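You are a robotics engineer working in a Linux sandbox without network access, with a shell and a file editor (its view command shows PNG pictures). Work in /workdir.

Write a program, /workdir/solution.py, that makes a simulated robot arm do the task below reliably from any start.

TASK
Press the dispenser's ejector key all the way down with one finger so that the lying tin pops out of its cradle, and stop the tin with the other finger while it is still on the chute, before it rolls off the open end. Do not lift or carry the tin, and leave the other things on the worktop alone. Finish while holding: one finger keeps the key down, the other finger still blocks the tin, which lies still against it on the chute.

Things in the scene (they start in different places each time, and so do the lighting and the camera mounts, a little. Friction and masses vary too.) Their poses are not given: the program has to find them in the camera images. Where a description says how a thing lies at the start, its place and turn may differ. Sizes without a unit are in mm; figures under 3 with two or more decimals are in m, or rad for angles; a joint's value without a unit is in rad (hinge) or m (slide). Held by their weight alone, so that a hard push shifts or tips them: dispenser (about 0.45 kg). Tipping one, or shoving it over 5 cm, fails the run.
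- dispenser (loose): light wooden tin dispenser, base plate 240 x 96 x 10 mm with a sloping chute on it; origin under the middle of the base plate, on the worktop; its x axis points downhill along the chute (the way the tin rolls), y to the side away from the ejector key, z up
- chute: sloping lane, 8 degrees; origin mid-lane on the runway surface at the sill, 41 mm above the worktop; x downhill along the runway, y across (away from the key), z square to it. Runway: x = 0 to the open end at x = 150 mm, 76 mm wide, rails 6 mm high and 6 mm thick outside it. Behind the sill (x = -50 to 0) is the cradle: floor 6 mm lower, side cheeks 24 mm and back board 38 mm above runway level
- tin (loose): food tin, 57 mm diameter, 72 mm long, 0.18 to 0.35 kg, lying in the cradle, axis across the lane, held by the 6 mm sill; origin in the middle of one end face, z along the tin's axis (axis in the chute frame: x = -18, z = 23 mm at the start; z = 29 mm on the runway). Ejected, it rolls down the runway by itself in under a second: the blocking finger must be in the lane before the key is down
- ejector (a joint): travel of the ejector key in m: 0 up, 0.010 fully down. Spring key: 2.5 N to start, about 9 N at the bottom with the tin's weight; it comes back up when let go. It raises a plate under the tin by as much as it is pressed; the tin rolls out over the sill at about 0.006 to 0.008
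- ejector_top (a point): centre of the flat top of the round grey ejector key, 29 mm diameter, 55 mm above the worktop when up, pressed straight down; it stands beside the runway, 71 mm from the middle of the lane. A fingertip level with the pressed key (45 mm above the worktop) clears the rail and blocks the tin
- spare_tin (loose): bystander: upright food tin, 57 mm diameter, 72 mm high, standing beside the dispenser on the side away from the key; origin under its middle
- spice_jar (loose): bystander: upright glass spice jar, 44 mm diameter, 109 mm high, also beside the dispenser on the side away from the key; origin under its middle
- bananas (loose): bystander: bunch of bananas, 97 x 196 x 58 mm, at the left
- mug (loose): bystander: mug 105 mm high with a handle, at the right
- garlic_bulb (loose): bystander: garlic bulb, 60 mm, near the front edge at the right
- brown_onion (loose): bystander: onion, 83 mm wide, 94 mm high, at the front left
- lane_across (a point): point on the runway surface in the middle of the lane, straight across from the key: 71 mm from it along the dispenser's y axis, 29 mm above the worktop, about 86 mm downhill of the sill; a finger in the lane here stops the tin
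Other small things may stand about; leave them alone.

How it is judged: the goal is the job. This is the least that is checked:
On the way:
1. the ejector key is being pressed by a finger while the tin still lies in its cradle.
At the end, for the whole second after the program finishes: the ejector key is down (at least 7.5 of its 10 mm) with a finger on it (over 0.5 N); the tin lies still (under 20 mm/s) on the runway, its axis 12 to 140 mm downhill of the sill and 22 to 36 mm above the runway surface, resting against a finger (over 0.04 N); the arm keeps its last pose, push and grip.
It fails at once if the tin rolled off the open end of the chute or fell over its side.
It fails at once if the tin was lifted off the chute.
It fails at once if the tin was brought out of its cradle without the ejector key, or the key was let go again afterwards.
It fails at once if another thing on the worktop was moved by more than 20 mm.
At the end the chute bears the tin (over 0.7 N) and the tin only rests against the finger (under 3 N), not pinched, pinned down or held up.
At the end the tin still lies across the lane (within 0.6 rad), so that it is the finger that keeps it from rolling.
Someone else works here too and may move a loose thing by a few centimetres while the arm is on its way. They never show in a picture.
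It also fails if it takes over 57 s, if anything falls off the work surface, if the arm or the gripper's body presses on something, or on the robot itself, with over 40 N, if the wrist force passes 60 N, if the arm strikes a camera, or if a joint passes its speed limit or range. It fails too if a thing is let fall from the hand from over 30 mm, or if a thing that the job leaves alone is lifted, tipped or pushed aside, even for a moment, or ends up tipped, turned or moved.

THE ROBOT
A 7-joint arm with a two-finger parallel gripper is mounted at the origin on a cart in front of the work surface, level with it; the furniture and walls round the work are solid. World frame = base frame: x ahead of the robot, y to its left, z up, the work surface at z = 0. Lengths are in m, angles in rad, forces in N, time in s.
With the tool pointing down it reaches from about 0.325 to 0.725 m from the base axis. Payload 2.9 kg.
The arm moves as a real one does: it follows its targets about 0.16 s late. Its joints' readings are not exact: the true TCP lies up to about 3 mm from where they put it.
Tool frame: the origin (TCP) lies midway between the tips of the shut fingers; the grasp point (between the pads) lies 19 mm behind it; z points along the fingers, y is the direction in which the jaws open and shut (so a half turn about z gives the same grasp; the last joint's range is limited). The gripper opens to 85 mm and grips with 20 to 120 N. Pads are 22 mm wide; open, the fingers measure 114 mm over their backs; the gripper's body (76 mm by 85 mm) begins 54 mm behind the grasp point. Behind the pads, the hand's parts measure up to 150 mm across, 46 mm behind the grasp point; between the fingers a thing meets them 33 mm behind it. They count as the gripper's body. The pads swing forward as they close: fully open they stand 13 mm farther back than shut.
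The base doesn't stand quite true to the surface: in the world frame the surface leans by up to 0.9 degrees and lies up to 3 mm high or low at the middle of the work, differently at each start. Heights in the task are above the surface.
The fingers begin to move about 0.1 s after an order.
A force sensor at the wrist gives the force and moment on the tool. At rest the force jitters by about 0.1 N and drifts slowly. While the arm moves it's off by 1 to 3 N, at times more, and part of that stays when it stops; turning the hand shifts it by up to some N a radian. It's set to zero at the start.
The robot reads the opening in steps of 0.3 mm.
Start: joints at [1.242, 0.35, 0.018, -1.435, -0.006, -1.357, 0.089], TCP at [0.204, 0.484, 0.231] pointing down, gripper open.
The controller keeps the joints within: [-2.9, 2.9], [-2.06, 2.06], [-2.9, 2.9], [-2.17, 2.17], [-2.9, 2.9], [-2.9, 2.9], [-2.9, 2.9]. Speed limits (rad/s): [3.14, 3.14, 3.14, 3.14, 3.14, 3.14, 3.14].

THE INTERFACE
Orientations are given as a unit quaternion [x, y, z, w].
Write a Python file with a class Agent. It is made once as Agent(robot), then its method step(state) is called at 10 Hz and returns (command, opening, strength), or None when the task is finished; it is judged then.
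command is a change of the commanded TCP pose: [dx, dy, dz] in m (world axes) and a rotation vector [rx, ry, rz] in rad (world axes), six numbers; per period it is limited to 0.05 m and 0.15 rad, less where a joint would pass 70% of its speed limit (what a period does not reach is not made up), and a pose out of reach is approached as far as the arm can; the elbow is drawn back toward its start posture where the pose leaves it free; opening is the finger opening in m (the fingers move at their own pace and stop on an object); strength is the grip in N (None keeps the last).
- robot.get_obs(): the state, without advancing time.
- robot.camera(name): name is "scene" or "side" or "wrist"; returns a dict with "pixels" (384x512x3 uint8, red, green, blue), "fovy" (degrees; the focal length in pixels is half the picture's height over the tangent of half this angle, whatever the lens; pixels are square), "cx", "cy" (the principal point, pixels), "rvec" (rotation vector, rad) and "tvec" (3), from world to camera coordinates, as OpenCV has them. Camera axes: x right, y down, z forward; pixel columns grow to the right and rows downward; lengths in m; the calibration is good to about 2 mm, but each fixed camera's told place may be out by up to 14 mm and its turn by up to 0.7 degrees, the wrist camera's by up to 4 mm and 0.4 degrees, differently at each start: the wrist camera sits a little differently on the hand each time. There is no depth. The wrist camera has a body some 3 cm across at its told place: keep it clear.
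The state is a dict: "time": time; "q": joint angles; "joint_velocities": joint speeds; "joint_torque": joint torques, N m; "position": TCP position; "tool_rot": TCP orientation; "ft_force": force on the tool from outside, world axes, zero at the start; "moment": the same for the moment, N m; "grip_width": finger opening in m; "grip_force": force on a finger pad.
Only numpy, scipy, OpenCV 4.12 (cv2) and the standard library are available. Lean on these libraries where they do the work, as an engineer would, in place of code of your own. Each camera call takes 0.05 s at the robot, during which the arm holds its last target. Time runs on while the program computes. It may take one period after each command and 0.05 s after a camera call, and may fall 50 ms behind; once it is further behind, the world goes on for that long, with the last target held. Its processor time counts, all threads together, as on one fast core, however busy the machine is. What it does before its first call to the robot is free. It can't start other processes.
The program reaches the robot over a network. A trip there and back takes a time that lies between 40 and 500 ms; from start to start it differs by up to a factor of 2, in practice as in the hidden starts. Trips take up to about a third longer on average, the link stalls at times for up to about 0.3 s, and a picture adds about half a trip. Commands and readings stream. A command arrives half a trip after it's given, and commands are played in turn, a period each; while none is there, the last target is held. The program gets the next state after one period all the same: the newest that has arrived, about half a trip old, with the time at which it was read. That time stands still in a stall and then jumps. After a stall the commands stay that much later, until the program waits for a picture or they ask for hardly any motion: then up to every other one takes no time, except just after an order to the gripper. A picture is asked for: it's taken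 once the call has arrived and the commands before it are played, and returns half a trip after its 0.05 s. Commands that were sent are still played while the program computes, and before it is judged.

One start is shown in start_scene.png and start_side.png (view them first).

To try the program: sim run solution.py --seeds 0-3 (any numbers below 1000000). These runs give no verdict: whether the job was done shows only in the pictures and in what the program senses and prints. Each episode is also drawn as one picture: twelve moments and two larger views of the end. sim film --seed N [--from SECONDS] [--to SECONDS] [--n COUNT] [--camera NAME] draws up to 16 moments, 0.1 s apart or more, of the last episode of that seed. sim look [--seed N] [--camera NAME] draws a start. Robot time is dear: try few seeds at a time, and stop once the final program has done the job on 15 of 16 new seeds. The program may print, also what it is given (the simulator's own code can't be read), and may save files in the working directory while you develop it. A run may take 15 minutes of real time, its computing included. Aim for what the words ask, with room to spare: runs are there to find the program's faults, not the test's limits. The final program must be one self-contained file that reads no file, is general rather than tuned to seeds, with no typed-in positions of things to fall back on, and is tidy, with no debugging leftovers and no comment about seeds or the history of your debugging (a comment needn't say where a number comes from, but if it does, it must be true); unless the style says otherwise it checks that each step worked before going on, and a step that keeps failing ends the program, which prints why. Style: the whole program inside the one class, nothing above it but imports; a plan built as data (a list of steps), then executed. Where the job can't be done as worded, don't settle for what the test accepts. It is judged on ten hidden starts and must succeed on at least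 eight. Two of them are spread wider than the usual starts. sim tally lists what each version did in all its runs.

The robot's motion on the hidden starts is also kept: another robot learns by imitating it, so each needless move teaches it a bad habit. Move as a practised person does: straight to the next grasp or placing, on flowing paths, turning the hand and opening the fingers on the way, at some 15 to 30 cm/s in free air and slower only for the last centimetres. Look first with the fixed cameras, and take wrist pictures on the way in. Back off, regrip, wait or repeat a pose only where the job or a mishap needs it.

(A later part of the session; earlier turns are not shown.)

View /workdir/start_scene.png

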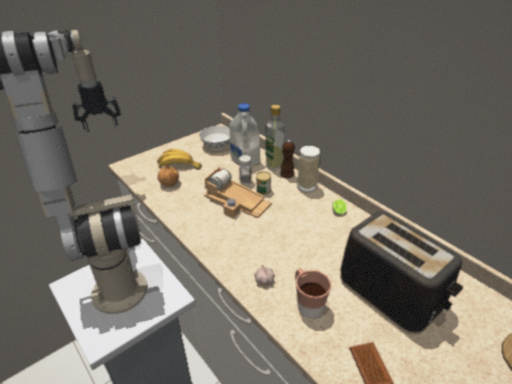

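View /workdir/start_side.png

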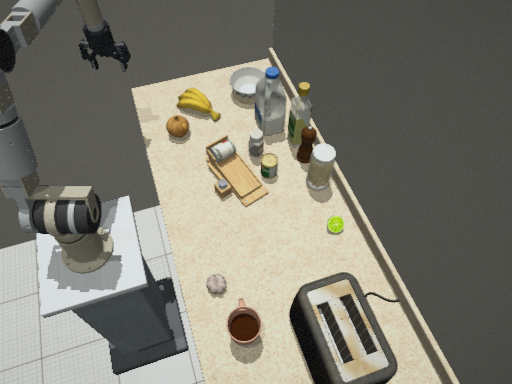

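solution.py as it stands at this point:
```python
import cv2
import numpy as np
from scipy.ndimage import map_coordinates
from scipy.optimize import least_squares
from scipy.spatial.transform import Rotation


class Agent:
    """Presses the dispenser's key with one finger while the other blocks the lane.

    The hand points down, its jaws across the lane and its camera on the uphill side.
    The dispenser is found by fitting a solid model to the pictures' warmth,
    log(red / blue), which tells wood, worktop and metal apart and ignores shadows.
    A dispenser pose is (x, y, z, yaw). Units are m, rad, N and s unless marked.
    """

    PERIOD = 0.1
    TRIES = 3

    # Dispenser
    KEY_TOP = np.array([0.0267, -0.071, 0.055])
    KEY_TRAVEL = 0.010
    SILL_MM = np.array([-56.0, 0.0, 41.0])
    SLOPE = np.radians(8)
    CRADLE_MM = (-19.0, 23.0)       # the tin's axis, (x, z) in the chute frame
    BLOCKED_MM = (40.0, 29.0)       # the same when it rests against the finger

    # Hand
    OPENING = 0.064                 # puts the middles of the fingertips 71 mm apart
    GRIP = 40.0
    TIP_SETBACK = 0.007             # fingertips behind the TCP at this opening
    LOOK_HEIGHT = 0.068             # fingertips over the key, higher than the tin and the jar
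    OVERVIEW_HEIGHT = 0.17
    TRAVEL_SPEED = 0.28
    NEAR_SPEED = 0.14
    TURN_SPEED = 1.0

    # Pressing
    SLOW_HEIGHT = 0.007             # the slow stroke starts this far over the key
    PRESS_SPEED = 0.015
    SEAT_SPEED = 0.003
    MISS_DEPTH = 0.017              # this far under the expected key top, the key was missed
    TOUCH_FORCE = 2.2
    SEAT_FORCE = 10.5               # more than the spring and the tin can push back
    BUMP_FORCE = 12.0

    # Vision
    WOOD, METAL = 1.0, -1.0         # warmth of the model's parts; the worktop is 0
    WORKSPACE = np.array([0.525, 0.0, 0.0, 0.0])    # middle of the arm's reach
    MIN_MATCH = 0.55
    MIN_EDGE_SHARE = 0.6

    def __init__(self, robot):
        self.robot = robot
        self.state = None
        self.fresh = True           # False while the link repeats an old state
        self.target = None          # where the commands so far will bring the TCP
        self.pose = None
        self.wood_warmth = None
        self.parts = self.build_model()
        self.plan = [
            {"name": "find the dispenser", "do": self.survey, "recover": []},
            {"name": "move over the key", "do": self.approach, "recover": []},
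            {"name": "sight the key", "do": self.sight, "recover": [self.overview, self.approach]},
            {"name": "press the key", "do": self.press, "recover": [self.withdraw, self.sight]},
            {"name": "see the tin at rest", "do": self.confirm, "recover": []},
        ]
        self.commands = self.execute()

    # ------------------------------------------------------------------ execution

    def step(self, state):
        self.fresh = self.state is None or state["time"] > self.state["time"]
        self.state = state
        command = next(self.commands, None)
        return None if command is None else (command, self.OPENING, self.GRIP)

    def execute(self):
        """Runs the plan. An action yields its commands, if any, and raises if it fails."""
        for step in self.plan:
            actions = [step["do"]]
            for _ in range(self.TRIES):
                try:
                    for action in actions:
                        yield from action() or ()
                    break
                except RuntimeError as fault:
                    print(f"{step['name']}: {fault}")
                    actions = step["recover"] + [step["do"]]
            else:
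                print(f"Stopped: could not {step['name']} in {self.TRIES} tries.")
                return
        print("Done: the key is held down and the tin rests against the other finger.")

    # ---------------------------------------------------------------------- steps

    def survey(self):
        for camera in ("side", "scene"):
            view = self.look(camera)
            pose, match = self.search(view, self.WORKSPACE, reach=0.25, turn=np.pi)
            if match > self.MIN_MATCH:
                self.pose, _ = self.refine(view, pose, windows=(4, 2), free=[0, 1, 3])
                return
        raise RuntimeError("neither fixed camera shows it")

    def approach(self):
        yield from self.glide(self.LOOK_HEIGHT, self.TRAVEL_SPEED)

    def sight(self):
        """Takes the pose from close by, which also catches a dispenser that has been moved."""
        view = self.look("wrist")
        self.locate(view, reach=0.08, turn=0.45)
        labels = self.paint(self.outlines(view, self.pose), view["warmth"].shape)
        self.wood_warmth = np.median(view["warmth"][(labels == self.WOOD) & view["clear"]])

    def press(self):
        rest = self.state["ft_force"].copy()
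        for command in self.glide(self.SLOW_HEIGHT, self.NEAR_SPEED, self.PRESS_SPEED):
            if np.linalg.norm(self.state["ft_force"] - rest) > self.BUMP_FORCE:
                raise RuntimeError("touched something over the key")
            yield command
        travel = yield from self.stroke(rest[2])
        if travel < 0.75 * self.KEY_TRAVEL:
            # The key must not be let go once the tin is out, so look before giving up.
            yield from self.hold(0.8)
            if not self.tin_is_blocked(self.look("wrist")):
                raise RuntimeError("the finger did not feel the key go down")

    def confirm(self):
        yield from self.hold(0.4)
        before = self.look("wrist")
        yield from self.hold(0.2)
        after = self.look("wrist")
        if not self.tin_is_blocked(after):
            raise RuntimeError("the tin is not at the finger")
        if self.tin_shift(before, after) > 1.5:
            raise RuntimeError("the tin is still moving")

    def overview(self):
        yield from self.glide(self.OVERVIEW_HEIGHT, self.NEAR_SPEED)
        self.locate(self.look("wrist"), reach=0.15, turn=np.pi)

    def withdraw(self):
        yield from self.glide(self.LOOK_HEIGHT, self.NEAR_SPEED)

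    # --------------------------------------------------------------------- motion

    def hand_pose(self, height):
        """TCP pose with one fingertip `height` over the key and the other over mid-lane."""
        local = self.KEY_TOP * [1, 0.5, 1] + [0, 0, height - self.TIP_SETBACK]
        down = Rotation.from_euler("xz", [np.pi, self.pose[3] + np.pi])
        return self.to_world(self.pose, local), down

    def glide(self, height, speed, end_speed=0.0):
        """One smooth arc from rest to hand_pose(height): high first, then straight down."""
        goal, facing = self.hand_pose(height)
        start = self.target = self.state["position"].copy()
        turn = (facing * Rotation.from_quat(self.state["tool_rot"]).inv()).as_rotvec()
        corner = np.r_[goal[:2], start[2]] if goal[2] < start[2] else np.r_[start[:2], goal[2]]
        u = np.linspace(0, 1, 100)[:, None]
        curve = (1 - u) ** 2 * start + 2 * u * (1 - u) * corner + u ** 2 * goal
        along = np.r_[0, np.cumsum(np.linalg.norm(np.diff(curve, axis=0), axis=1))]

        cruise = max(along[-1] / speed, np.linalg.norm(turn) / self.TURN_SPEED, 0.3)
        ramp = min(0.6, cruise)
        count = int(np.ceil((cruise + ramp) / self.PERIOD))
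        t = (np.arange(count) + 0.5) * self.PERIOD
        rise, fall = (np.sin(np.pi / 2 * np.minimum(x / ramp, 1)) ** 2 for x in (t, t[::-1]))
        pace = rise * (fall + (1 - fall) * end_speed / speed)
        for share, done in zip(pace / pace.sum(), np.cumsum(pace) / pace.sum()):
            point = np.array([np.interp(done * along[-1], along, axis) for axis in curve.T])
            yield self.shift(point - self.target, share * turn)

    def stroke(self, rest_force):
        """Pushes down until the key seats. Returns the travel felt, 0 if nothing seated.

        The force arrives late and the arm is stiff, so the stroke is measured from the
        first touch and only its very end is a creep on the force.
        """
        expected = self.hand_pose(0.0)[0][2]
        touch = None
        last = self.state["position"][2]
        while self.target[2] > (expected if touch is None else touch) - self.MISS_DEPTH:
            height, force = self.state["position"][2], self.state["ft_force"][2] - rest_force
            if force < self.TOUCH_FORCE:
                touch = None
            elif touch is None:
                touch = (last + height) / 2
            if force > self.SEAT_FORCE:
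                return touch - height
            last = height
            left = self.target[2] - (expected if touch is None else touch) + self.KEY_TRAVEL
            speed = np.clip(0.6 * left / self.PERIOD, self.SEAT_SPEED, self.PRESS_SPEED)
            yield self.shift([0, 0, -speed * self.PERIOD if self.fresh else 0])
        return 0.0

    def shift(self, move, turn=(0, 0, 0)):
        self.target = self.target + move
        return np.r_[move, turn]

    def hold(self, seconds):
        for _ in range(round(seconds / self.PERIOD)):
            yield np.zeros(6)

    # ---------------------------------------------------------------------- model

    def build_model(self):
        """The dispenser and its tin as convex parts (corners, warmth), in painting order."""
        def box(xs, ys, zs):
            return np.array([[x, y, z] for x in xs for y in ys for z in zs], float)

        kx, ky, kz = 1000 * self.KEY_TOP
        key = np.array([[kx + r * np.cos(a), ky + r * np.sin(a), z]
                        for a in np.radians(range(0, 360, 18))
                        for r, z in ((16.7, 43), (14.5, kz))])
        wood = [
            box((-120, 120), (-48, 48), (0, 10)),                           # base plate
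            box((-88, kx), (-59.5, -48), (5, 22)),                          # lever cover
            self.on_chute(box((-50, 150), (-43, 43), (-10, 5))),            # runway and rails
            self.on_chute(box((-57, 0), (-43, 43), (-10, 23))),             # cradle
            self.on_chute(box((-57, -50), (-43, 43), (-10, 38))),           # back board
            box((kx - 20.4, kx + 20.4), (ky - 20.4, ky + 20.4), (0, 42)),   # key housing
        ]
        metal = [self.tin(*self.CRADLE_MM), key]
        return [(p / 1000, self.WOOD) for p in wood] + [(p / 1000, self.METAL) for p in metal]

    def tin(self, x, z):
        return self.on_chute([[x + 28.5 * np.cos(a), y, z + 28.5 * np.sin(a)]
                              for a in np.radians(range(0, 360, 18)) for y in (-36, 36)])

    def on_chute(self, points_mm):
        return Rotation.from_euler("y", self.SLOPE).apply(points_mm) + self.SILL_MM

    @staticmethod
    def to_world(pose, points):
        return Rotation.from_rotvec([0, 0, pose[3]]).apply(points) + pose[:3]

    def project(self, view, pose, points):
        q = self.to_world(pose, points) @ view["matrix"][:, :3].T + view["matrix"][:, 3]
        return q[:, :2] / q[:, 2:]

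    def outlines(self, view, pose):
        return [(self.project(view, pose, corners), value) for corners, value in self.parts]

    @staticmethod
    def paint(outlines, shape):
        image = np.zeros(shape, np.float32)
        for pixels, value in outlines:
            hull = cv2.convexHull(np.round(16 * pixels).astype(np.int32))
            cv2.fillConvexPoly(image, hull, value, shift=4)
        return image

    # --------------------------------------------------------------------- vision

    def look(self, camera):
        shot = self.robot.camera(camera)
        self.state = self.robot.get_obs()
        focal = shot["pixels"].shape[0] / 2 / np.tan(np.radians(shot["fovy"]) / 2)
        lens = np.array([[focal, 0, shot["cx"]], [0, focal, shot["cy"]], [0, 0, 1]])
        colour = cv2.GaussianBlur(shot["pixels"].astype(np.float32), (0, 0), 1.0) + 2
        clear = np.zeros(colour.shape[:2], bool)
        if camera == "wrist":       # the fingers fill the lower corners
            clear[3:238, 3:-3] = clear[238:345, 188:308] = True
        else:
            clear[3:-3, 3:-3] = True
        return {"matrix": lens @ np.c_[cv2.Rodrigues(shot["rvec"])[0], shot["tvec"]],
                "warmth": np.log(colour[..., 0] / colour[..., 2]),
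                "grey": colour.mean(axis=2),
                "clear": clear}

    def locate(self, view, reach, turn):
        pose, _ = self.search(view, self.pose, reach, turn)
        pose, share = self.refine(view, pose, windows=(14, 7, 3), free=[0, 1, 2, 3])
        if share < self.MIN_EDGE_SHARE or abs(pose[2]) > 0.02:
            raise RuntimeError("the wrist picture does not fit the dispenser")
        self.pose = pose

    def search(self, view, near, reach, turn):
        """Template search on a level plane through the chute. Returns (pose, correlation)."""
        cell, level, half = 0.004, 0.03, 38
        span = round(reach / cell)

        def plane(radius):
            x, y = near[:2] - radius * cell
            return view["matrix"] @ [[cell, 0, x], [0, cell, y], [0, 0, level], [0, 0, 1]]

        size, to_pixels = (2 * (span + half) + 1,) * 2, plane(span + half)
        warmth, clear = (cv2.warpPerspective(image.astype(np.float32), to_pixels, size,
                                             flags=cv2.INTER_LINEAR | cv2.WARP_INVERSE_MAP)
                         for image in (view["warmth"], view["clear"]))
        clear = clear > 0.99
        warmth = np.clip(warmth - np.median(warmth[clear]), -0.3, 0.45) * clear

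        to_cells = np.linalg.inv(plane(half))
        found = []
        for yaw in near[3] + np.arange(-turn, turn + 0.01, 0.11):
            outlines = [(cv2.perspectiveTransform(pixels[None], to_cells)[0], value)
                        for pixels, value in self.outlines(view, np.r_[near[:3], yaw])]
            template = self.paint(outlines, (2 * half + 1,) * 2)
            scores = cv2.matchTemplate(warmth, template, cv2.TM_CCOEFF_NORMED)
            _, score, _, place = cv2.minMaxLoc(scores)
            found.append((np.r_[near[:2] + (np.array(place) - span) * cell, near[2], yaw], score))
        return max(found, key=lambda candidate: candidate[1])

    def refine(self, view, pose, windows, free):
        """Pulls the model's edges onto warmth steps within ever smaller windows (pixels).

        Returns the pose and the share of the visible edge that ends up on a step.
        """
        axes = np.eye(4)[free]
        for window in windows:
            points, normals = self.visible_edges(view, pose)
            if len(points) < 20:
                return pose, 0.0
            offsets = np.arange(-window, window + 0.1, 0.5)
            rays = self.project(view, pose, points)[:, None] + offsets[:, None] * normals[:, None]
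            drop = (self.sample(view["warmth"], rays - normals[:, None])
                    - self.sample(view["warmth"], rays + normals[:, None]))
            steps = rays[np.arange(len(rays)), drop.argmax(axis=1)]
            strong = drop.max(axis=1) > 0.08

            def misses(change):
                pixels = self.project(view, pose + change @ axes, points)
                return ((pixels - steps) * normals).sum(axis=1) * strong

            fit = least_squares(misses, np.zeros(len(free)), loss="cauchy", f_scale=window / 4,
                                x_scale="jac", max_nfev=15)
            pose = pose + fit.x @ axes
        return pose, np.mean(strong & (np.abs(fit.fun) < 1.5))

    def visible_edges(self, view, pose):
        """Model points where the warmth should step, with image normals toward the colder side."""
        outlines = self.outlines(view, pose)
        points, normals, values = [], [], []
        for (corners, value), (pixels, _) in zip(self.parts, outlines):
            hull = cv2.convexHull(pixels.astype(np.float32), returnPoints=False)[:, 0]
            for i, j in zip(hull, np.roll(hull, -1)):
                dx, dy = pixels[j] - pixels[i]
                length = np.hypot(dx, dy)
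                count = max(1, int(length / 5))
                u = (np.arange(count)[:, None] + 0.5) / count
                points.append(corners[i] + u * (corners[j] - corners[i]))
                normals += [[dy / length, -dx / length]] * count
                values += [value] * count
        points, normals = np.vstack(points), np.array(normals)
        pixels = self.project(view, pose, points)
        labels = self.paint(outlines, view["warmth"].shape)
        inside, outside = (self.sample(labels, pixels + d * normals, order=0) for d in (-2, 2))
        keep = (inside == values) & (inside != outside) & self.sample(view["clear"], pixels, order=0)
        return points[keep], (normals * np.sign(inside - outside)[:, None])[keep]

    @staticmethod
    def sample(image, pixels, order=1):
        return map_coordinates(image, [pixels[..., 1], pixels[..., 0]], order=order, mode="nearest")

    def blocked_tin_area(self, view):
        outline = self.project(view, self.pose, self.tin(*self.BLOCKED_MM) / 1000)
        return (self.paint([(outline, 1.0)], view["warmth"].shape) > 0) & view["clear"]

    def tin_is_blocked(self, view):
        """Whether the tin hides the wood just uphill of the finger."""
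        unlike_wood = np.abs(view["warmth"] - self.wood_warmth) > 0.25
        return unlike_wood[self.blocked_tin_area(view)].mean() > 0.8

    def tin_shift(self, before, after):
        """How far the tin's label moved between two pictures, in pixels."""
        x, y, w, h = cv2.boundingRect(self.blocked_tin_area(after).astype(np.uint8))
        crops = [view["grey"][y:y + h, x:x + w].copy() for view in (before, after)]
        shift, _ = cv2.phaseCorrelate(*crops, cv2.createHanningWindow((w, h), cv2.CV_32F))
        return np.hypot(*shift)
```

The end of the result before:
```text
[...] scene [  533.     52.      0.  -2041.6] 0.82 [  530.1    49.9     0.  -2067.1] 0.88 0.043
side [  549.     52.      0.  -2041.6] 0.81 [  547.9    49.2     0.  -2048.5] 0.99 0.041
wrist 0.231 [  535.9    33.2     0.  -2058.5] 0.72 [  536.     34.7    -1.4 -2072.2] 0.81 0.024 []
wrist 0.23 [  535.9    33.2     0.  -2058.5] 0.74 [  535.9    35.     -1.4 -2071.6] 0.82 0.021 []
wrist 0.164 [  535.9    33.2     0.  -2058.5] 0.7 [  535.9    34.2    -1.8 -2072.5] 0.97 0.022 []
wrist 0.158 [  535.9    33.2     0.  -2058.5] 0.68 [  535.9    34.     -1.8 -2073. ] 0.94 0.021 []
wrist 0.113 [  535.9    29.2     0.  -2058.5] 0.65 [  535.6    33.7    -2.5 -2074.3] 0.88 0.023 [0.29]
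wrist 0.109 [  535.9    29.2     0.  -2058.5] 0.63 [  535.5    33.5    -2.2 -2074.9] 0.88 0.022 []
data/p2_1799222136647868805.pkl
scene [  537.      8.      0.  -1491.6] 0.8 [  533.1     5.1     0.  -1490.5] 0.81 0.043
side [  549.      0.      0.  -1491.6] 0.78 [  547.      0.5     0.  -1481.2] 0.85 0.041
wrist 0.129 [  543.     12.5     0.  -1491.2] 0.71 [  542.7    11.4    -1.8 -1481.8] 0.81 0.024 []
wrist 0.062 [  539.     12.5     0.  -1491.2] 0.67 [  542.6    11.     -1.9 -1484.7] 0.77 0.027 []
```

```bash
cd /workdir; python3 - <<'E'
s=open('solution.py').read()
s=s.replace("""            if force > self.SEAT_FORCE:
                return touch - height
""","""            travel = 0.0 if touch is None else touch - height
            if force > (self.SEAT_FORCE if travel > self.SEATED_TRAVEL else self.JAM_FORCE):
                return travel
""").replace("if travel < 0.75 * self.KEY_TRAVEL:","if travel < self.SEATED_TRAVEL:")
s=s.replace("""    BUMP_FORCE = 12.0
""","""    JAM_FORCE = 15.0
""").replace("self.BUMP_FORCE","self.JAM_FORCE").replace("""    TOUCH_FORCE""","""    SEATED_TRAVEL = 0.008
    TOUCH_FORCE""")
open('solution.py','w').write(s)
E
cat > wrap.txt <<'E'

import pickle,time
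np.set_printoptions(precision=1,suppress=True,linewidth=160)
Base=Agent
class Rec:
    def __init__(s,r): s.r=r; s.pics=[]
    def camera(s,n): c=s.r.camera(n); s.pics.append((n,c,s.r.get_obs())); return c
    def get_obs(s): return s.r.get_obs()
class Agent(Base):
    def __init__(s,r): super().__init__(Rec(r)); s.log=[]
    def step(s,st):
        o=super().step(st); s.log.append((st,s.target,o))
        if o is None:
            print('final F',st['ft_force'],'q7 %.2f'%st['q'][6]); pickle.dump({'pics':s.robot.pics,'log':s.log},open('data/r_%d.pkl'%time.time_ns(),'wb'))
        return o
    def refine(s,*a,**k):
        p,q=super().refine(*a,**k); print('t %.1f fit'%s.state['time'],p*1e3,'%.2f'%q); return p,q
    def stroke(s,f):
        e=s.hand_pose(0)[0]; t=yield from super().stroke(f); print('t %.1f travel %.1f'%(s.state['time'],t*1e3),'end-expected',(s.state['position']-e)*1e3+[0,0,10]); return t
    def tin_shift(s,a,b):
        v=super().tin_shift(a,b); print('shift %.2f cover %.2f'%(v,(np.abs(b['warmth']-s.wood_warmth)>.25)[s.blocked_tin_area(b)].mean())); return v
E
cat solution.py wrap.txt > dev.py; sim run dev.py --seeds 4-7
cat > lg.py <<'E'
import pickle,glob,sys,numpy as np
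np.set_printoptions(precision=1,suppress=True,linewidth=160)
d=pickle.load(open(sorted(glob.glob('data/r_*'))[int(sys.argv[1])],'rb'))
for st,t,o in d['log']: print('%.2f'%st['time'],t*1e3,st['position']*1e3,st['ft_force'],'%.0f'%(np.linalg.norm(o[0][:3])*1e4) if o else '', '%.2f'%abs(st['joint_velocities']).max())
E
python3 lg.py -1
cat > sheet.py <<'E'
import pickle,glob,sys,numpy as np,cv2
ims=[]
for f in sorted(glob.glob('data/r_*'))[-int(sys.argv[1]):]:
    p=[c['pixels'][...,::-1] for n,c,_ in pickle.load(open(f,'rb'))['pics'] if n=='wrist']; ims+=[p[0],p[-1]]
while len(ims)%4: ims.append(ims[0]*0)
cv2.imwrite('m.png',np.vstack([np.hstack(ims[i:i+4]) for i in range(0,len(ims),4)]))
E
python3 sheet.py 4
```

View /workdir/m.png

```text
seed 4: ran (8.06 s, 0.06 s of it while the program computed)
  peaks (forces smoothed over 0.04 s; joint_speed as a share of its limit): {'wrist_N': 41.48, 'joint_speed': 0.21}
  printed:
    t 0.2 fit [  491.1    47.8     0.  -2070.2] 0.89
    t 3.1 fit [  501.3    52.5     0.1 -2080.8] 0.81
    t 5.5 travel 10.5 end-expected [-1.   1.5  3.1]
    shift 0.05 cover 0.94
    Done: the key is held down and the tin rests against the other finger.
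    final F [-6.7  0.5 40.3] q7 -0.92
seed 5: ran (8.24 s, 0.06 s of it while the program computed)
  peaks (forces smoothed over 0.04 s; joint_speed as a share of its limit): {'wrist_N': 39.96, 'joint_speed': 0.62}
  printed:
    t 0.2 fit [  552.5    88.8     0.  -1822.7] 0.88
    t 3.2 fit [  560.4    86.2    -2.9 -1841.4] 0.92
    t 5.7 travel 10.2 end-expected [-0.4 -0.9  1.9]
    shift 0.47 cover 0.95
    Done: the key is held down and the tin rests against the other finger.
    final F [-6.5 -0.  34.7] q7 -1.11
seed 6: ran (8.63 s, 0.05 s of it while the program computed)
  peaks (forces smoothed over 0.04 s; joint_speed as a share of its limit): {'wrist_N': 38.36, 'joint_speed': 0.75}
  printed:
    t 0.1 fit [  529.8  -146.4     0.  -1726. ] 0.88
    t 3.9 fit [  522.2  -157.5     5.  -1731.5] 0.88
    t 6.2 travel 10.7 end-expected [-2.1 -1.1 -3.1]
    shift 0.66 cover 0.93
    Done: the key is held down and the tin rests against the other finger.
    final F [-6.   4.5 37.8] q7 -1.72
seed 7: ran (8.98 s, 0.06 s of it while the program computed)
  peaks (forces smoothed over 0.04 s; joint_speed as a share of its limit): {'wrist_N': 39.08, 'joint_speed': 0.25}
  printed:
    t 0.2 fit [  503.3    -6.1     0.  -1894.3] 0.95
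    t 3.6 fit [  510.4   -14.3     0.7 -1910.6] 0.94
    t 6.3 travel 10.5 end-expected [-0.3 -0.4 -1. ]
    shift 0.04 cover 0.96
    Done: the key is held down and the tin rests against the other finger.
    final F [-5.5  2.  38.4] q7 -1.25
seed 4 drawn, picture: /workdir/pics/film_10_4.png
seed 5 drawn, picture: /workdir/pics/film_10_5.png
seed 6 drawn, picture: /workdir/pics/film_10_6.png
seed 7 drawn, picture: /workdir/pics/film_10_7.png
4 run
0.00 [204.1 481.4 226.1] [203.6 481.7 225.8] [0. 0. 0.] 5 0.00
0.39 [206.  477.8 226.1] [203.9 481.8 226. ] [0.1 0.1 0.6] 40 0.00
0.49 [210.6 468.8 226. ] [203.9 481.7 226. ] [0.1 0.2 0.6] 101 0.00
0.60 [218.4 453.6 226. ] [203.9 481.7 226. ] [0.  0.1 0.5] 171 0.00
0.70 [229.  432.9 225.8] [204.  481.7 226. ] [0.1 0.2 0.6] 232 0.03
0.79 [241.2 409.1 225.4] [204.5 481.2 226.7] [0.1 0.9 0. ] 268 0.08
0.89 [253.6 384.9 224.9] [206.2 476.6 228.7] [0.  0.6 0.3] 272 0.17
0.98 [266.  360.7 224.2] [209.9 467.7 229.8] [-0.7  0.9  0.7] 272 0.27
1.10 [278.4 336.5 223.4] [222.2 447.6 230.7] [0.2 0.6 0.5] 272 0.40
1.19 [290.8 312.3 222.3] [232.6 428.5 230.8] [ 0.2 -0.2  0.5] 272 0.47
1.27 [303.2 288.1 220.9] [242.7 409.6 230.7] [0.7 0.4 0.8] 272 0.52
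1.27 [315.6 263.9 219.3] [242.7 409.6 230.7] [0.7 0.4 0.8] 272 0.52
1.48 [328.  239.8 217.4] [268.6 360.  229.8] [0.3 0.1 0.9] 272 0.46
1.60 [340.3 215.6 215.2] [281.7 337.6 229.5] [ 1.6 -2.5  0.9] 272 0.32
1.69 [352.7 191.5 212.5] [283.6 330.  228.2] [0.  0.5 0. ] 272 0.47
1.79 [365.  167.4 209.4] [293.4 310.7 227.4] [ 0.  -2.1  1.6] 272 0.58
1.89 [377.3 143.4 205.8] [306.3 286.8 226.2] [ 0.8 -0.2 -0.1] 272 0.64
2.00 [389.6 119.5 201.5] [319.6 261.3 224.5] [ 1.5 -0.1  0.4] 272 0.69
2.10 [401.8  95.7 196.4] [332.  237.3 222.5] [-0.2 -0.2  0.4] 272 0.70
2.20 [413.9  72.2 190.2] [344.3 213.3 220.1] [-0.4 -0.1 -0.2] 272 0.73
2.30 [425.8  48.9 182.5] [356.6 189.3 218.6] [0.2 0.1 0.1] 272 0.75
2.39 [437.4  26.3 172.8] [368.  167.4 216.7] [0.2 0.3 0.4] 272 0.76
2.49 [448.1   5.4 160.1] [379.5 143.4 212.5] [1.8 0.5 0.8] 267 0.77
2.59 [456.  -10.2 144.9] [389.5 119.3 206.2] [-0.7 -0.3  0.8] 232 0.77
2.69 [460.  -17.9 130.2] [401.   95.6 200.5] [ 0.7 -0.3  1.5] 170 0.76
2.80 [461.1 -20.  120.4] [414.1  70.6 193.4] [-0.1 -0.2  0.6] 101 0.75
2.89 [461.2 -20.2 116.5] [424.9  49.8 186. ] [ 0.  -0.4  0.4] 40 0.71
2.99 [461.2 -20.2 116. ] [436.2  28.  175.6] [ 0.  -0.6  1.4] 5 0.64
3.10 [461.8 -18.7 123.3] [446.4   5.6 161.9] [ 0.6 -0.8 -0.2] 3 0.54
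3.64 [463.  -20.4 122.5] [461.7 -18.  122.4] [-0.1  0.2  0.4] 23 0.02
3.77 [464.8 -22.9 117.9] [461.7 -16.9 121.6] [-0.1 -0.3  0.3] 55 0.02
3.87 [466.1 -24.9 109.3] [461.8 -15.4 121.4] [-0.2 -0.1  0.6] 89 0.03
3.98 [467.  -26.2  98.3] [461.9 -14.4 120.8] [0.2 0.1 0.4] 111 0.09
4.07 [467.6 -27.   86.9] [462.7 -17.4 120.4] [0.2 0.3 0.6] 114 0.11
4.15 [467.8 -27.4  75.8] [464.  -19.8 118.1] [-0.3 -0.6  1.3] 111 0.12
4.26 [468.  -27.6  66.6] [465.3 -22.8 111.5] [-0.  -0.1  0.6] 92 0.17
4.37 [468.  -27.6  60.4] [466.4 -25.  101.7] [0.7 0.  0.9] 62 0.23
4.47 [468.  -27.6  57.1] [467.1 -26.3  91.1] [0.7 0.1 0.2] 33 0.25
4.58 [468.  -27.6  55.7] [467.5 -27.1  79.5] [-0.2  0.3  0.9] 15 0.24
4.67 [468.  -27.6  54.2] [467.6 -27.4  70.9] [-0.2 -0.2  0.2] 15 0.19
4.78 [468.  -27.6  52.7] [467.8 -27.3  63.2] [-0.2  0.1  0.5] 15 0.14
4.87 [468.  -27.6  51.2] [467.8 -27.5  58.6] [-0.2  0.1  0.4] 15 0.10
4.97 [468.  -27.6  49.7] [467.9 -27.5  55.4] [ 0.2 -0.   0.8] 15 0.06
5.08 [468.  -27.6  48.2] [468.  -27.5  53.4] [0.1 0.1 1. ] 15 0.05
5.16 [468.  -27.6  46.7] [468.  -27.5  52. ] [ 0.  -0.1  0.7] 15 0.05
5.28 [468.  -27.6  45.2] [468.  -27.5  50.2] [-0.1 -0.3  0.7] 15 0.05
5.38 [468.  -27.6  43.7] [468.  -27.5  48.7] [-0.1 -0.3  0.7] 15 0.05
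5.47 [468.  -27.6  42.2] [467.9 -27.6  47.7] [0.4 0.3 5.1] 15 0.07
5.57 [468.  -27.6  40.7] [467.9 -27.6  46.3] [0.2 0.4 5. ] 15 0.04
5.67 [468.  -27.6  39.2] [467.9 -27.6  44.8] [ 0.5 -0.2  5.4] 15 0.04
5.78 [468.  -27.6  38.6] [467.9 -27.6  43.2] [0.3 0.3 6.2] 6 0.04
5.88 [468.  -27.6  38.3] [467.8 -27.6  41.8] [0.4 0.4 7. ] 3 0.04
5.97 [468.  -27.6  38. ] [467.8 -27.6  40.2] [ 0.4 -0.2  5.5] 3 0.04
6.07 [468.  -27.6  37.7] [467.9 -27.6  38.9] [0.4 0.1 5.9] 3 0.04
6.17 [468.  -27.6  37.4] [467.7 -28.1  37.8] [0.4 0.2 6.3] 3 0.04
6.28 [468.  -27.6  37.4] [467.7 -28.   37.6] [-0.9 -0.1 12.7] 0 0.03
6.38 [468.  -27.6  37.4] [467.7 -28.   37.5] [-1.8  0.4 17.9] 0 0.03
6.47 [468.  -27.6  37.4] [467.7 -28.   37.4] [-2.5  0.7 22.4] 0 0.03
6.58 [468.  -27.6  37.4] [467.7 -28.   37.3] [-3.3  1.2 27.3] 0 0.03
6.67 [468.  -27.6  37.4] [467.7 -28.1  37.2] [-4.1  1.5 31.3] 0 0.03
7.14 [468.  -27.6  37.4] [467.7 -28.   37. ] [-5.5  2.  38.5] 0 0.00
7.24 [468.  -27.6  37.4] [467.7 -28.   37. ] [-5.5  2.  38.4]  0.00
```

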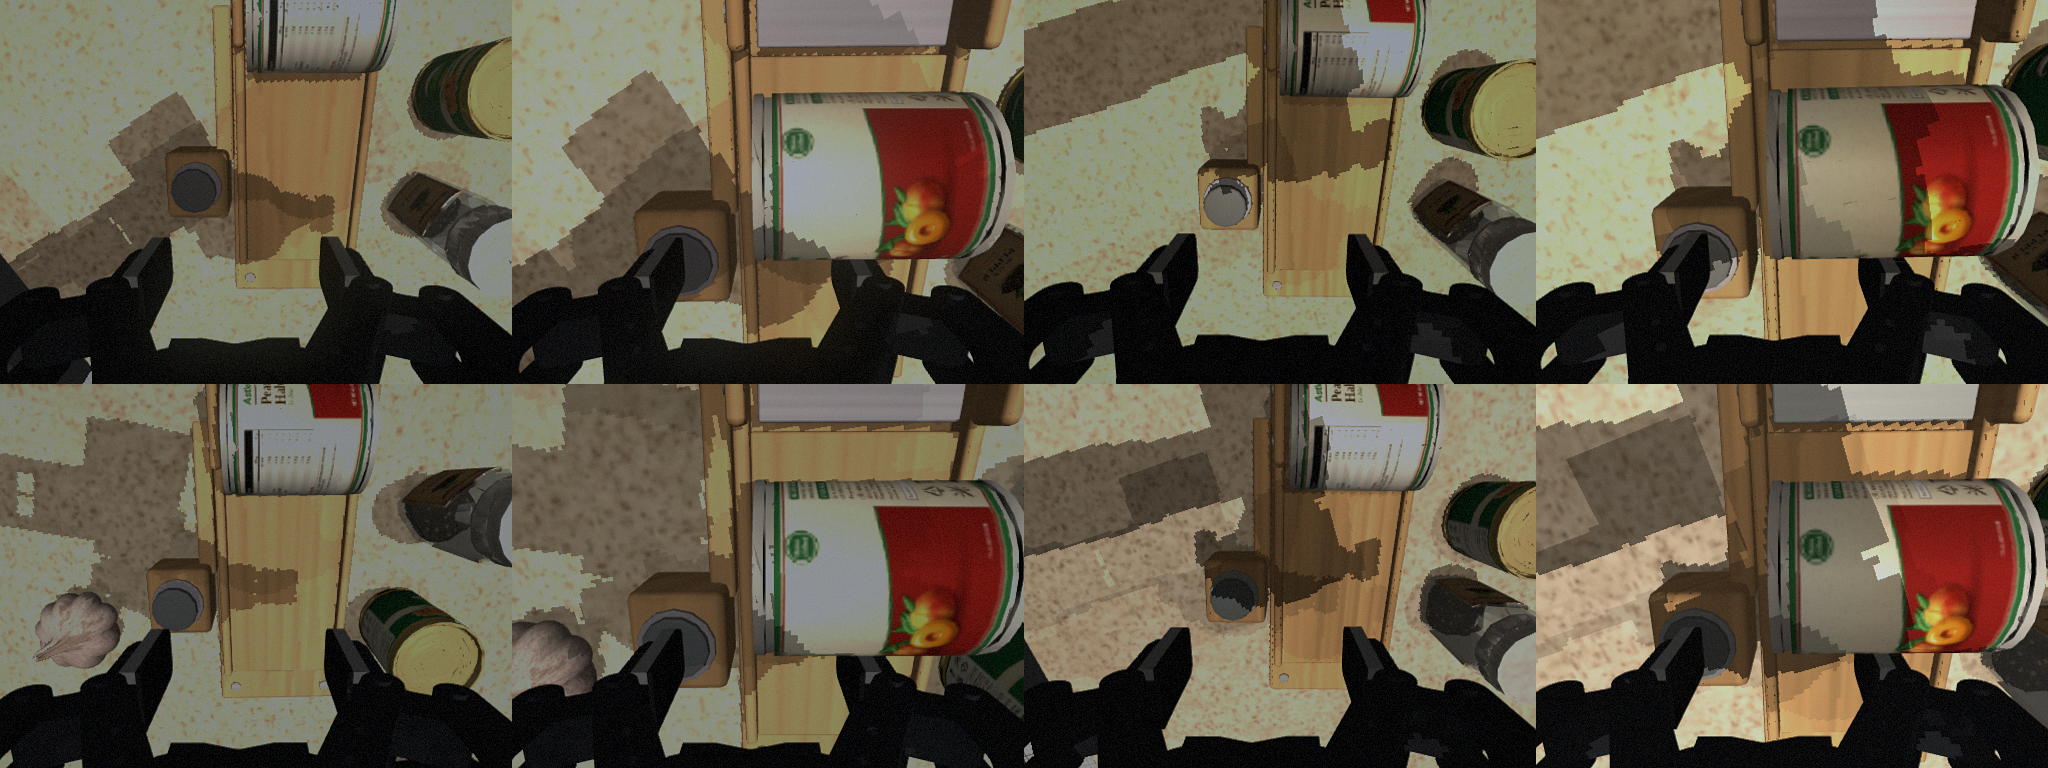

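```bash
cd /workdir; python3 lg.py -2; python3 lg.py -3 | tail -42;  python3 lg.py -4 | tail -24; python3 - <<'E'
import pickle,glob,numpy as np
np.set_printoptions(precision=3,suppress=True,linewidth=160)
d=pickle.load(open(sorted(glob.glob('data/r_*'))[-1],'rb'))
for st,t,o in d['log'][28:]: print('%.2f'%st['time'],st['q'],st['joint_velocities'])
E
```

```text
0.00 [199.2 485.9 230.8] [199.  486.3 230.8] [0. 0. 0.] 5 0.00
0.30 [200.8 482.2 230.8] [199.1 486.3 230.8] [ 0.2 -0.4  0.1] 41 0.00
0.40 [205.  472.8 230.8] [199.1 486.3 230.9] [0.4 0.  0. ] 103 0.00
0.49 [212.1 456.9 230.8] [199.1 486.3 231.2] [-0.1 -0.  -0.3] 174 0.03
0.60 [221.8 435.3 230.6] [201.6 484.6 233.1] [0.2 0.4 1.1] 237 0.10
0.70 [232.9 410.4 230.4] [206.4 476.6 233. ] [-0.   0.5  0.3] 272 0.23
0.79 [244.2 385.1 230.1] [213.  464.2 232.5] [-0.6  0.1  0.7] 277 0.32
0.90 [255.5 359.8 229.6] [223.5 444.2 232.6] [ 0.4  0.3 -0.2] 277 0.44
0.95 [266.7 334.4 229.1] [228.7 433.5 232.7] [-0.2  1.2 -0.6] 277 0.48
0.95 [278.  309.1 228.4] [228.7 433.5 232.7] [-0.2  1.2 -0.6] 277 0.48
1.20 [289.3 283.8 227.5] [255.7 373.3 232.8] [-0.6 -2.8  1.6] 277 0.40
1.29 [300.6 258.6 226.5] [265.3 358.  232.5] [ 2.5 -3.6  0.4] 277 0.25
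1.40 [311.9 233.3 225.4] [265.5 349.8 230.9] [-0.1  0.4 -0.7] 277 0.45
1.49 [323.2 208.  224.1] [272.5 332.7 230.7] [-0.4 -0.9  0. ] 277 0.58
1.59 [334.5 182.7 222.6] [284.  308.6 230.1] [-0.2 -0.8  1.1] 277 0.65
1.69 [345.7 157.4 220.8] [295.2 284.  229.4] [-0.9 -0.1 -0.2] 277 0.70
1.79 [357.  132.2 218.8] [306.6 258.9 228.5] [0.5 0.7 0. ] 277 0.73
1.90 [368.2 107.  216.6] [319.1 231.5 227.2] [-0.4  0.2 -0.1] 277 0.76
2.00 [379.5  81.8 214. ] [330.6 206.2 225.9] [ 0.4 -0.1 -0.2] 277 0.79
2.09 [390.7  56.6 211.1] [340.9 183.1 224.4] [-0.4  0.9  0.1] 277 0.81
2.20 [401.9  31.5 207.7] [353.2 155.9 223.8] [-0.3  0.2 -1. ] 277 0.84
2.29 [413.1   6.4 203.9] [362.8 132.3 222. ] [0.1 0.4 0.4] 277 0.86
2.40 [424.3 -18.6 199.4] [372.4 104.  217.6] [ 0.1  0.5 -1.4] 277 0.87
2.50 [435.4 -43.4 194.2] [382.8  79.  214.9] [ 0.7 -1.   0.7] 277 0.87
2.60 [446.4 -68.1 188. ] [394.   54.2 212. ] [ 0.1 -0.3  0.8] 277 0.87
2.70 [457.2 -92.5 180.6] [405.3  29.5 208.7] [-0.   0.6  0.1] 277 0.85
2.80 [ 467.9 -116.3  171.2] [416.5   4.8 204.9] [-0.2 -0.7  0.3] 277 0.83
2.90 [ 477.8 -138.6  159.1] [427.7 -19.8 200.5] [-0.5 -0.1 -0.6] 272 0.79
3.00 [ 485.4 -155.6  144.7] [438.6 -45.7 195.5] [-0.3 -0.3 -0.3] 236 0.75
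3.08 [ 489.4 -164.6  130.4] [447.6 -66.9 190.5] [0.6 0.5 0.2] 173 0.70
3.20 [ 490.5 -167.1  120.5] [460.4 -94.9 181.8] [0.7 0.9 1.3] 102 0.67
3.30 [ 490.6 -167.3  116.5] [ 470.8 -118.2  172.2] [ 0.1 -0.4  0.3] 41 0.63
3.40 [ 490.6 -167.3  116. ] [ 479.7 -139.7  160.1] [0.  0.3 0.8] 5 0.56
3.50 [ 497.5 -169.9  120.5] [ 485.5 -159.6  146.6] [ 0.  -2.6 -0.2] 3 0.40
3.95 [ 495.2 -171.2  120. ] [ 497.7 -169.7  118.8] [ 0.3  0.2 -0.4] 27 0.02
4.05 [ 490.8 -173.7  116. ] [ 497.1 -169.7  117.7] [ 0.1  0.1 -0. ] 65 0.04
4.15 [ 487.  -175.8  106.9] [ 496.4 -169.6  116.5] [ 0.4 -0.  -0. ] 101 0.06
4.24 [ 484.7 -177.1   95. ] [ 494.8 -169.5  114.3] [0.6 0.  0.3] 121 0.08
4.34 [ 483.5 -177.8   82.9] [ 492.  -169.5  110.5] [0.3 0.3 0.3] 122 0.14
4.45 [ 483.  -178.    72.5] [ 488.4 -171.8  104.6] [ 0.2  0.3 -0.2] 104 0.19
4.55 [ 482.9 -178.1   65.4] [ 485.3 -175.7   98.3] [-0.5 -0.1  0.9] 72 0.21
4.65 [ 482.8 -178.1   61.6] [ 483.  -178.2   88.4] [-0.3 -0.2  0.4] 38 0.23
4.74 [ 482.8 -178.1   60. ] [ 481.6 -179.8   78.4] [0.1 0.  0.2] 16 0.21
4.85 [ 482.8 -178.1   58.5] [ 480.4 -181.    68.3] [ 0.2 -0.  -0.3] 15 0.15
4.95 [ 482.8 -178.1   57. ] [ 480.5 -180.1   62. ] [-0.   0.1 -0.1] 15 0.10
5.05 [ 482.8 -178.1   55.5] [ 480.8 -179.2   58.4] [-0.1 -0.1  0.1] 15 0.06
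5.15 [ 482.8 -178.1   54. ] [ 481.  -178.8   56. ] [ 0.1  0.  -0.2] 15 0.06
5.25 [ 482.8 -178.1   52.5] [ 481.1 -178.6   54.3] [-0.1 -0.2 -0.1] 15 0.06
5.35 [ 482.8 -178.1   51. ] [ 481.1 -178.4   52.6] [-0.  -0.   0.1] 15 0.05
5.45 [ 482.8 -178.1   49.5] [ 481.1 -178.4   51.1] [0.1 0.  0.3] 15 0.05
5.55 [ 482.8 -178.1   48. ] [ 481.  -178.4   50. ] [ 0.3 -0.   5.1] 15 0.06
5.65 [ 482.8 -178.1   46.5] [ 481.  -178.4   48.7] [-0.1  0.1  5.5] 15 0.05
5.75 [ 482.8 -178.1   45. ] [ 481.  -178.5   47.1] [-0.4  0.3  5.7] 15 0.05
5.85 [ 482.8 -178.1   43.5] [ 481.  -178.5   45.7] [-0.4  0.1  5.9] 15 0.05
5.93 [ 482.8 -178.1   42. ] [ 480.9 -178.4   44.4] [-0.3  0.4  6.5] 15 0.05
6.05 [ 482.8 -178.1   41.1] [ 480.9 -178.5   42.6] [-0.2  0.2  4.9] 9 0.04
6.15 [ 482.8 -178.1   40.8] [ 480.9 -178.5   41.1] [-0.3  0.4  5.5] 4 0.04
6.25 [ 482.8 -178.1   40.8] [ 480.7 -179.3   39.9] [-0.7  1.1 12.2] 0 0.04
6.35 [ 482.8 -178.1   40.8] [ 480.7 -179.3   39.8] [-2.3  1.5 18.3] 0 0.04
6.44 [ 482.8 -178.1   40.8] [ 480.8 -179.3   39.6] [-3.3  2.  23.6] 0 0.03
6.55 [ 482.8 -178.1   40.8] [ 480.8 -179.2   39.5] [-4.3  2.5 27.6] 0 0.07
6.65 [ 482.8 -178.1   40.8] [ 480.8 -178.9   39.4] [-5.2  1.3 28.4] 0 0.04
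6.97 [ 482.8 -178.1   40.8] [ 480.8 -179.    39.2] [-5.8  4.2 36.8] 0 0.01
7.07 [ 482.8 -178.1   40.8] [ 480.8 -179.    39.2] [-6.   4.5 37.8]  0.01
1.87 [432.7 176.1 198.6] [367.9 268.9 222.2] [0.2 0.2 0.6] 276 0.72
1.96 [448.8 154.7 192.3] [382.9 248.8 220.8] [-0.2 -0.4  1.6] 276 0.72
2.06 [464.8 133.6 184.5] [398.2 226.3 216.4] [ 1.1 -0.2  1.5] 276 0.72
2.16 [480.2 113.1 174.5] [412.8 203.6 210.8] [ 0.3 -0.3  1.1] 275 0.71
2.27 [494.5  94.3 161.3] [430.2 180.5 205.4] [-0.1 -0.3  1. ] 271 0.70
2.37 [504.9  80.5 145.5] [446.3 159.4 199.3] [-0.5 -0.3  0.8] 234 0.68
2.47 [510.   73.7 130.5] [462.1 138.5 191.7] [-0.4 -0.6  1.2] 173 0.64
2.57 [511.3  72.  120.5] [477.5 117.9 181.9] [ 1.3 -0.9  1.1] 102 0.59
2.67 [511.4  71.8 116.5] [491.3  97.6 169.7] [ 1.2 -0.2  1.8] 40 0.49
2.77 [511.4  71.8 116. ] [502.4  79.7 155.4] [ 0.9 -0.9  0.1] 5 0.39
2.87 [515.2  72.7 123.9] [510.7  72.6 143.5] [-0.3 -0.  -0. ] 3 0.26
3.27 [516.2  72.  122. ] [514.8  74.3 122.7] [-0.1 -0.2  1. ] 22 0.02
3.37 [517.2  71.3 116.5] [514.4  76.5 122.2] [ 0.2 -0.2  1. ] 56 0.04
3.46 [517.9  70.8 107.5] [514.3  77.4 121.8] [-0.3 -0.2  0.4] 91 0.06
3.57 [518.5  70.4  96.1] [515.1  75.  121.1] [ 0.3 -0.2  0.8] 114 0.07
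3.66 [518.8  70.1  84.2] [516.   73.3 118.7] [ 0.1 -0.1  0.5] 119 0.07
3.68 [519.   70.   72.7] [516.1  72.9 117.6] [0.4 0.  0.9] 115 0.09
3.87 [519.   70.   63.3] [517.7  70.9 104.7] [ 0.7 -0.4  0.3] 94 0.18
3.97 [519.  70.  57.] [518.2  70.3  95.6] [ 0.4 -0.1  1.3] 63 0.20
4.05 [519.1  70.   53.7] [518.5  70.   87.1] [ 0.9 -0.5  1.4] 33 0.22
4.17 [519.1  70.   52.1] [518.6  69.9  74.5] [ 0.1 -0.2  0.8] 15 0.21
4.27 [519.1  70.   50.6] [518.7  69.8  65.1] [0.3 0.2 0.6] 15 0.17
4.37 [519.1  70.   49.1] [518.7  69.8  58.1] [ 0.8 -0.1  0.9] 15 0.12
4.46 [519.1  70.   47.6] [518.8  69.8  53.9] [0.4 0.5 1. ] 15 0.08
4.54 [519.1  70.   46.1] [518.9  69.8  51.6] [ 0.1 -0.2  0.7] 15 0.05
4.67 [519.1  70.   44.6] [518.9  69.8  49.2] [ 0.5 -0.1  0.7] 15 0.04
4.77 [519.1  70.   43.1] [518.9  69.8  47.6] [ 0.1 -0.3  0.7] 15 0.04
4.87 [519.1  70.   41.6] [518.8  69.6  46.9] [0.3 0.  6.1] 15 0.04
4.96 [519.1  70.   40.1] [518.8  69.6  45.5] [0.3 0.1 5.9] 15 0.03
5.07 [519.1  70.   38.6] [518.8  69.6  43.9] [0.4 0.4 6.5] 15 0.03
5.17 [519.1  70.   37.8] [518.8  69.7  42.5] [0.5 0.1 6.9] 8 0.04
5.27 [519.1  70.   37.5] [518.8  69.6  41.1] [0.1 0.2 7.9] 3 0.03
5.37 [519.1  70.   37.2] [518.8  69.6  39.4] [ 0.7 -0.   5.5] 3 0.03
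5.44 [519.1  70.   36.9] [518.8  69.7  38.3] [0.6 0.1 5.6] 3 0.03
5.57 [519.1  70.   36.6] [518.6  69.1  37.1] [-0.4 -1.   8.6] 3 0.02
5.66 [519.1  70.   36.6] [518.6  69.1  37. ] [-1.4 -1.1 13. ] 0 0.02
5.77 [519.1  70.   36.6] [518.6  69.1  36.9] [-2.1 -0.8 16.9] 0 0.02
5.86 [519.1  70.   36.6] [518.6  69.   36.8] [-2.7 -0.8 20. ] 0 0.02
5.96 [519.1  70.   36.6] [518.6  69.   36.8] [-3.3 -0.4 23.1] 0 0.02
6.07 [519.1  70.   36.6] [518.7  69.1  36.7] [-4.1 -0.5 26.2] 0 0.02
6.47 [519.1  70.   36.6] [518.7  69.1  36.5] [-6.4 -0.1 34.3] 0 0.00
6.57 [519.1  70.   36.6] [518.7  69.1  36.5] [-6.5 -0.  34.7]  0.00
3.78 [457.3  46.6  60.6] [455.6  46.3  97. ] [0.3 0.6 0.3] 73 0.26
3.88 [457.3  46.6  56.8] [456.3  47.   85.2] [-0.3  0.3 -0.7] 38 0.27
3.97 [457.3  46.6  55.1] [456.6  47.2  75.6] [ 0.1 -0.3 -0.6] 17 0.25
3.97 [457.3  46.6  55.1] [456.6  47.2  75.6] [ 0.1 -0.3 -0.6] 0 0.25
4.18 [457.3  46.6  53.6] [456.9  47.4  58.6] [-0.  -0.5 -0.2] 15 0.11
4.28 [457.3  46.6  52.1] [456.9  47.6  55.6] [ 0.4 -0.  -0.6] 15 0.05
4.38 [457.3  46.6  50.6] [457.1  47.8  54.1] [ 0.2  0.  -0.1] 15 0.04
4.48 [457.3  46.6  49.1] [456.9  48.2  52.9] [ 0.1  0.1 -0.2] 15 0.04
4.58 [457.3  46.6  47.6] [456.9  48.7  51.9] [ 0.1  0.4 -0.1] 15 0.04
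4.67 [457.3  46.6  46.1] [456.7  48.7  51.4] [0.5 0.4 5.9] 15 0.11
4.78 [457.3  46.6  44.6] [456.8  48.8  50. ] [ 0.1 -0.   6.3] 15 0.04
4.88 [457.3  46.6  43.1] [456.7  48.8  48.6] [0.1 0.3 6.2] 15 0.04
4.97 [457.3  46.6  42.2] [456.7  48.8  47.2] [-0.1  0.3  6.3] 8 0.04
5.08 [457.3  46.6  41.9] [456.7  48.8  45.7] [-0.1  0.8  7.1] 3 0.04
5.18 [457.3  46.6  41.6] [456.7  48.8  44. ] [0.3 0.4 4.5] 3 0.05
5.28 [457.3  46.6  41.3] [456.7  48.8  42.5] [0.1 0.2 5.6] 3 0.04
5.38 [457.3  46.6  41. ] [456.2  48.   41.3] [-1.5  1.2  8.3] 3 0.03
5.48 [457.3  46.6  41. ] [456.3  48.1  41.2] [-3.   0.3 17.4] 0 0.03
5.58 [457.3  46.6  41. ] [456.2  48.1  41.1] [-4.   0.4 23.2] 0 0.03
5.68 [457.3  46.6  41. ] [456.3  48.1  41. ] [-4.8  0.2 27.5] 0 0.03
5.78 [457.3  46.6  41. ] [456.3  48.1  40.9] [-5.6 -0.1 31.6] 0 0.03
5.88 [457.3  46.6  41. ] [456.3  48.2  40.8] [-6.4  0.1 35.6] 0 0.02
6.35 [457.3  46.6  41. ] [456.3  48.2  40.8] [-6.9  0.5 40.3] 0 0.01
6.45 [457.3  46.6  41. ] [456.3  48.2  40.8] [-6.7  0.5 40.3]  0.01
3.10 [ 0.376  0.299 -0.328 -1.726  0.112 -1.13  -1.236] [-0.542  0.317  0.049  0.01   0.105  0.29  -0.491]
3.64 [ 0.274  0.369 -0.284 -1.743  0.129 -1.041 -1.306] [-0.007  0.01   0.02  -0.008 -0.     0.014  0.   ]
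3.77 [ 0.275  0.37  -0.282 -1.744  0.129 -1.04  -1.305] [ 0.019  0.005  0.005 -0.003  0.     0.004  0.006]
3.87 [ 0.277  0.37  -0.281 -1.744  0.129 -1.04  -1.305] [ 0.012 -0.     0.031 -0.005 -0.001  0.003  0.015]
3.98 [ 0.274  0.371 -0.275 -1.744  0.128 -1.04  -1.303] [-0.092 -0.001  0.048 -0.002 -0.051 -0.002  0.01 ]
4.07 [ 0.265  0.371 -0.27  -1.744  0.124 -1.038 -1.303] [-0.113  0.029  0.069 -0.003 -0.028  0.04   0.   ]
4.15 [ 0.255  0.375 -0.264 -1.745  0.122 -1.033 -1.303] [-0.122  0.067  0.075 -0.021 -0.022  0.105 -0.   ]
4.26 [ 0.241  0.385 -0.255 -1.749  0.121 -1.018 -1.305] [-0.116  0.117  0.082 -0.061 -0.008  0.173 -0.016]
4.37 [ 0.23   0.4   -0.246 -1.758  0.121 -0.996 -1.305] [-0.098  0.145  0.083 -0.093 -0.001  0.229 -0.002]
4.47 [ 0.221  0.415 -0.238 -1.768  0.121 -0.972 -1.306] [-0.081  0.154  0.082 -0.104  0.001  0.25   0.001]
4.58 [ 0.213  0.431 -0.229 -1.779  0.121 -0.945 -1.305] [-0.067  0.146  0.079 -0.101 -0.001  0.241  0.022]
4.67 [ 0.208  0.444 -0.222 -1.787  0.121 -0.925 -1.302] [-0.053  0.112  0.068 -0.08  -0.001  0.192  0.025]
4.78 [ 0.202  0.454 -0.215 -1.795  0.121 -0.907 -1.3  ] [-0.047  0.08   0.065 -0.063 -0.     0.142  0.028]
4.87 [ 0.198  0.46  -0.209 -1.8    0.119 -0.896 -1.297] [-0.044  0.049  0.059 -0.044 -0.02   0.097  0.029]
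4.97 [ 0.193  0.464 -0.203 -1.804  0.116 -0.887 -1.294] [-0.042  0.022  0.056 -0.03  -0.024  0.061  0.027]
5.08 [ 0.189  0.466 -0.198 -1.807  0.114 -0.882 -1.292] [-0.041  0.014  0.053 -0.028 -0.024  0.047  0.023]
5.16 [ 0.186  0.467 -0.193 -1.809  0.112 -0.878 -1.29 ] [-0.04   0.013  0.052 -0.026 -0.024  0.043  0.022]
5.28 [ 0.181  0.468 -0.187 -1.812  0.109 -0.874 -1.287] [-0.038  0.012  0.049 -0.024 -0.022  0.041  0.02 ]
5.38 [ 0.178  0.469 -0.182 -1.814  0.107 -0.87  -1.285] [-0.037  0.013  0.048 -0.023 -0.023  0.039  0.019]
5.47 [ 0.174  0.47  -0.178 -1.815  0.104 -0.868 -1.282] [-0.034  0.003  0.043 -0.01  -0.026  0.011  0.07 ]
5.57 [ 0.171  0.471 -0.174 -1.817  0.102 -0.864 -1.279] [-0.035  0.014  0.045 -0.024 -0.019  0.043  0.006]
5.67 [ 0.167  0.473 -0.169 -1.82   0.1   -0.86  -1.277] [-0.033  0.014  0.043 -0.02  -0.02   0.036  0.024]
5.78 [ 0.164  0.474 -0.165 -1.822  0.098 -0.856 -1.275] [-0.032  0.013  0.041 -0.021 -0.019  0.036  0.022]
5.88 [ 0.161  0.475 -0.161 -1.824  0.096 -0.853 -1.273] [-0.031  0.013  0.04  -0.019 -0.018  0.035  0.015]
5.97 [ 0.158  0.477 -0.157 -1.826  0.095 -0.849 -1.271] [-0.029  0.014  0.038 -0.02  -0.018  0.039  0.029]
6.07 [ 0.155  0.478 -0.153 -1.828  0.093 -0.845 -1.269] [-0.028  0.012  0.036 -0.018 -0.017  0.033  0.019]
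6.17 [ 0.151  0.479 -0.15  -1.829  0.091 -0.843 -1.262] [-0.026  0.004  0.042 -0.011 -0.03   0.018  0.004]
6.28 [ 0.149  0.479 -0.147 -1.83   0.089 -0.843 -1.26 ] [-0.022 -0.003  0.032 -0.003 -0.022 -0.002  0.013]
6.38 [ 0.147  0.479 -0.144 -1.83   0.087 -0.843 -1.259] [-0.022 -0.003  0.029 -0.003 -0.02  -0.002  0.015]
6.47 [ 0.145  0.479 -0.141 -1.83   0.085 -0.843 -1.257] [-0.02  -0.002  0.028 -0.002 -0.019 -0.003  0.015]
6.58 [ 0.143  0.479 -0.138 -1.831  0.083 -0.843 -1.256] [-0.019 -0.002  0.026 -0.002 -0.018 -0.002  0.014]
6.67 [ 0.141  0.478 -0.136 -1.831  0.081 -0.844 -1.254] [-0.019 -0.002  0.026 -0.002 -0.018 -0.003  0.014]
7.14 [ 0.134  0.477 -0.127 -1.832  0.075 -0.844 -1.249] [-0.003 -0.001  0.004 -0.    -0.002 -0.     0.001]
7.24 [ 0.134  0.477 -0.127 -1.832  0.075 -0.844 -1.249] [-0.001  0.001  0.002 -0.    -0.001  0.001  0.001]
```

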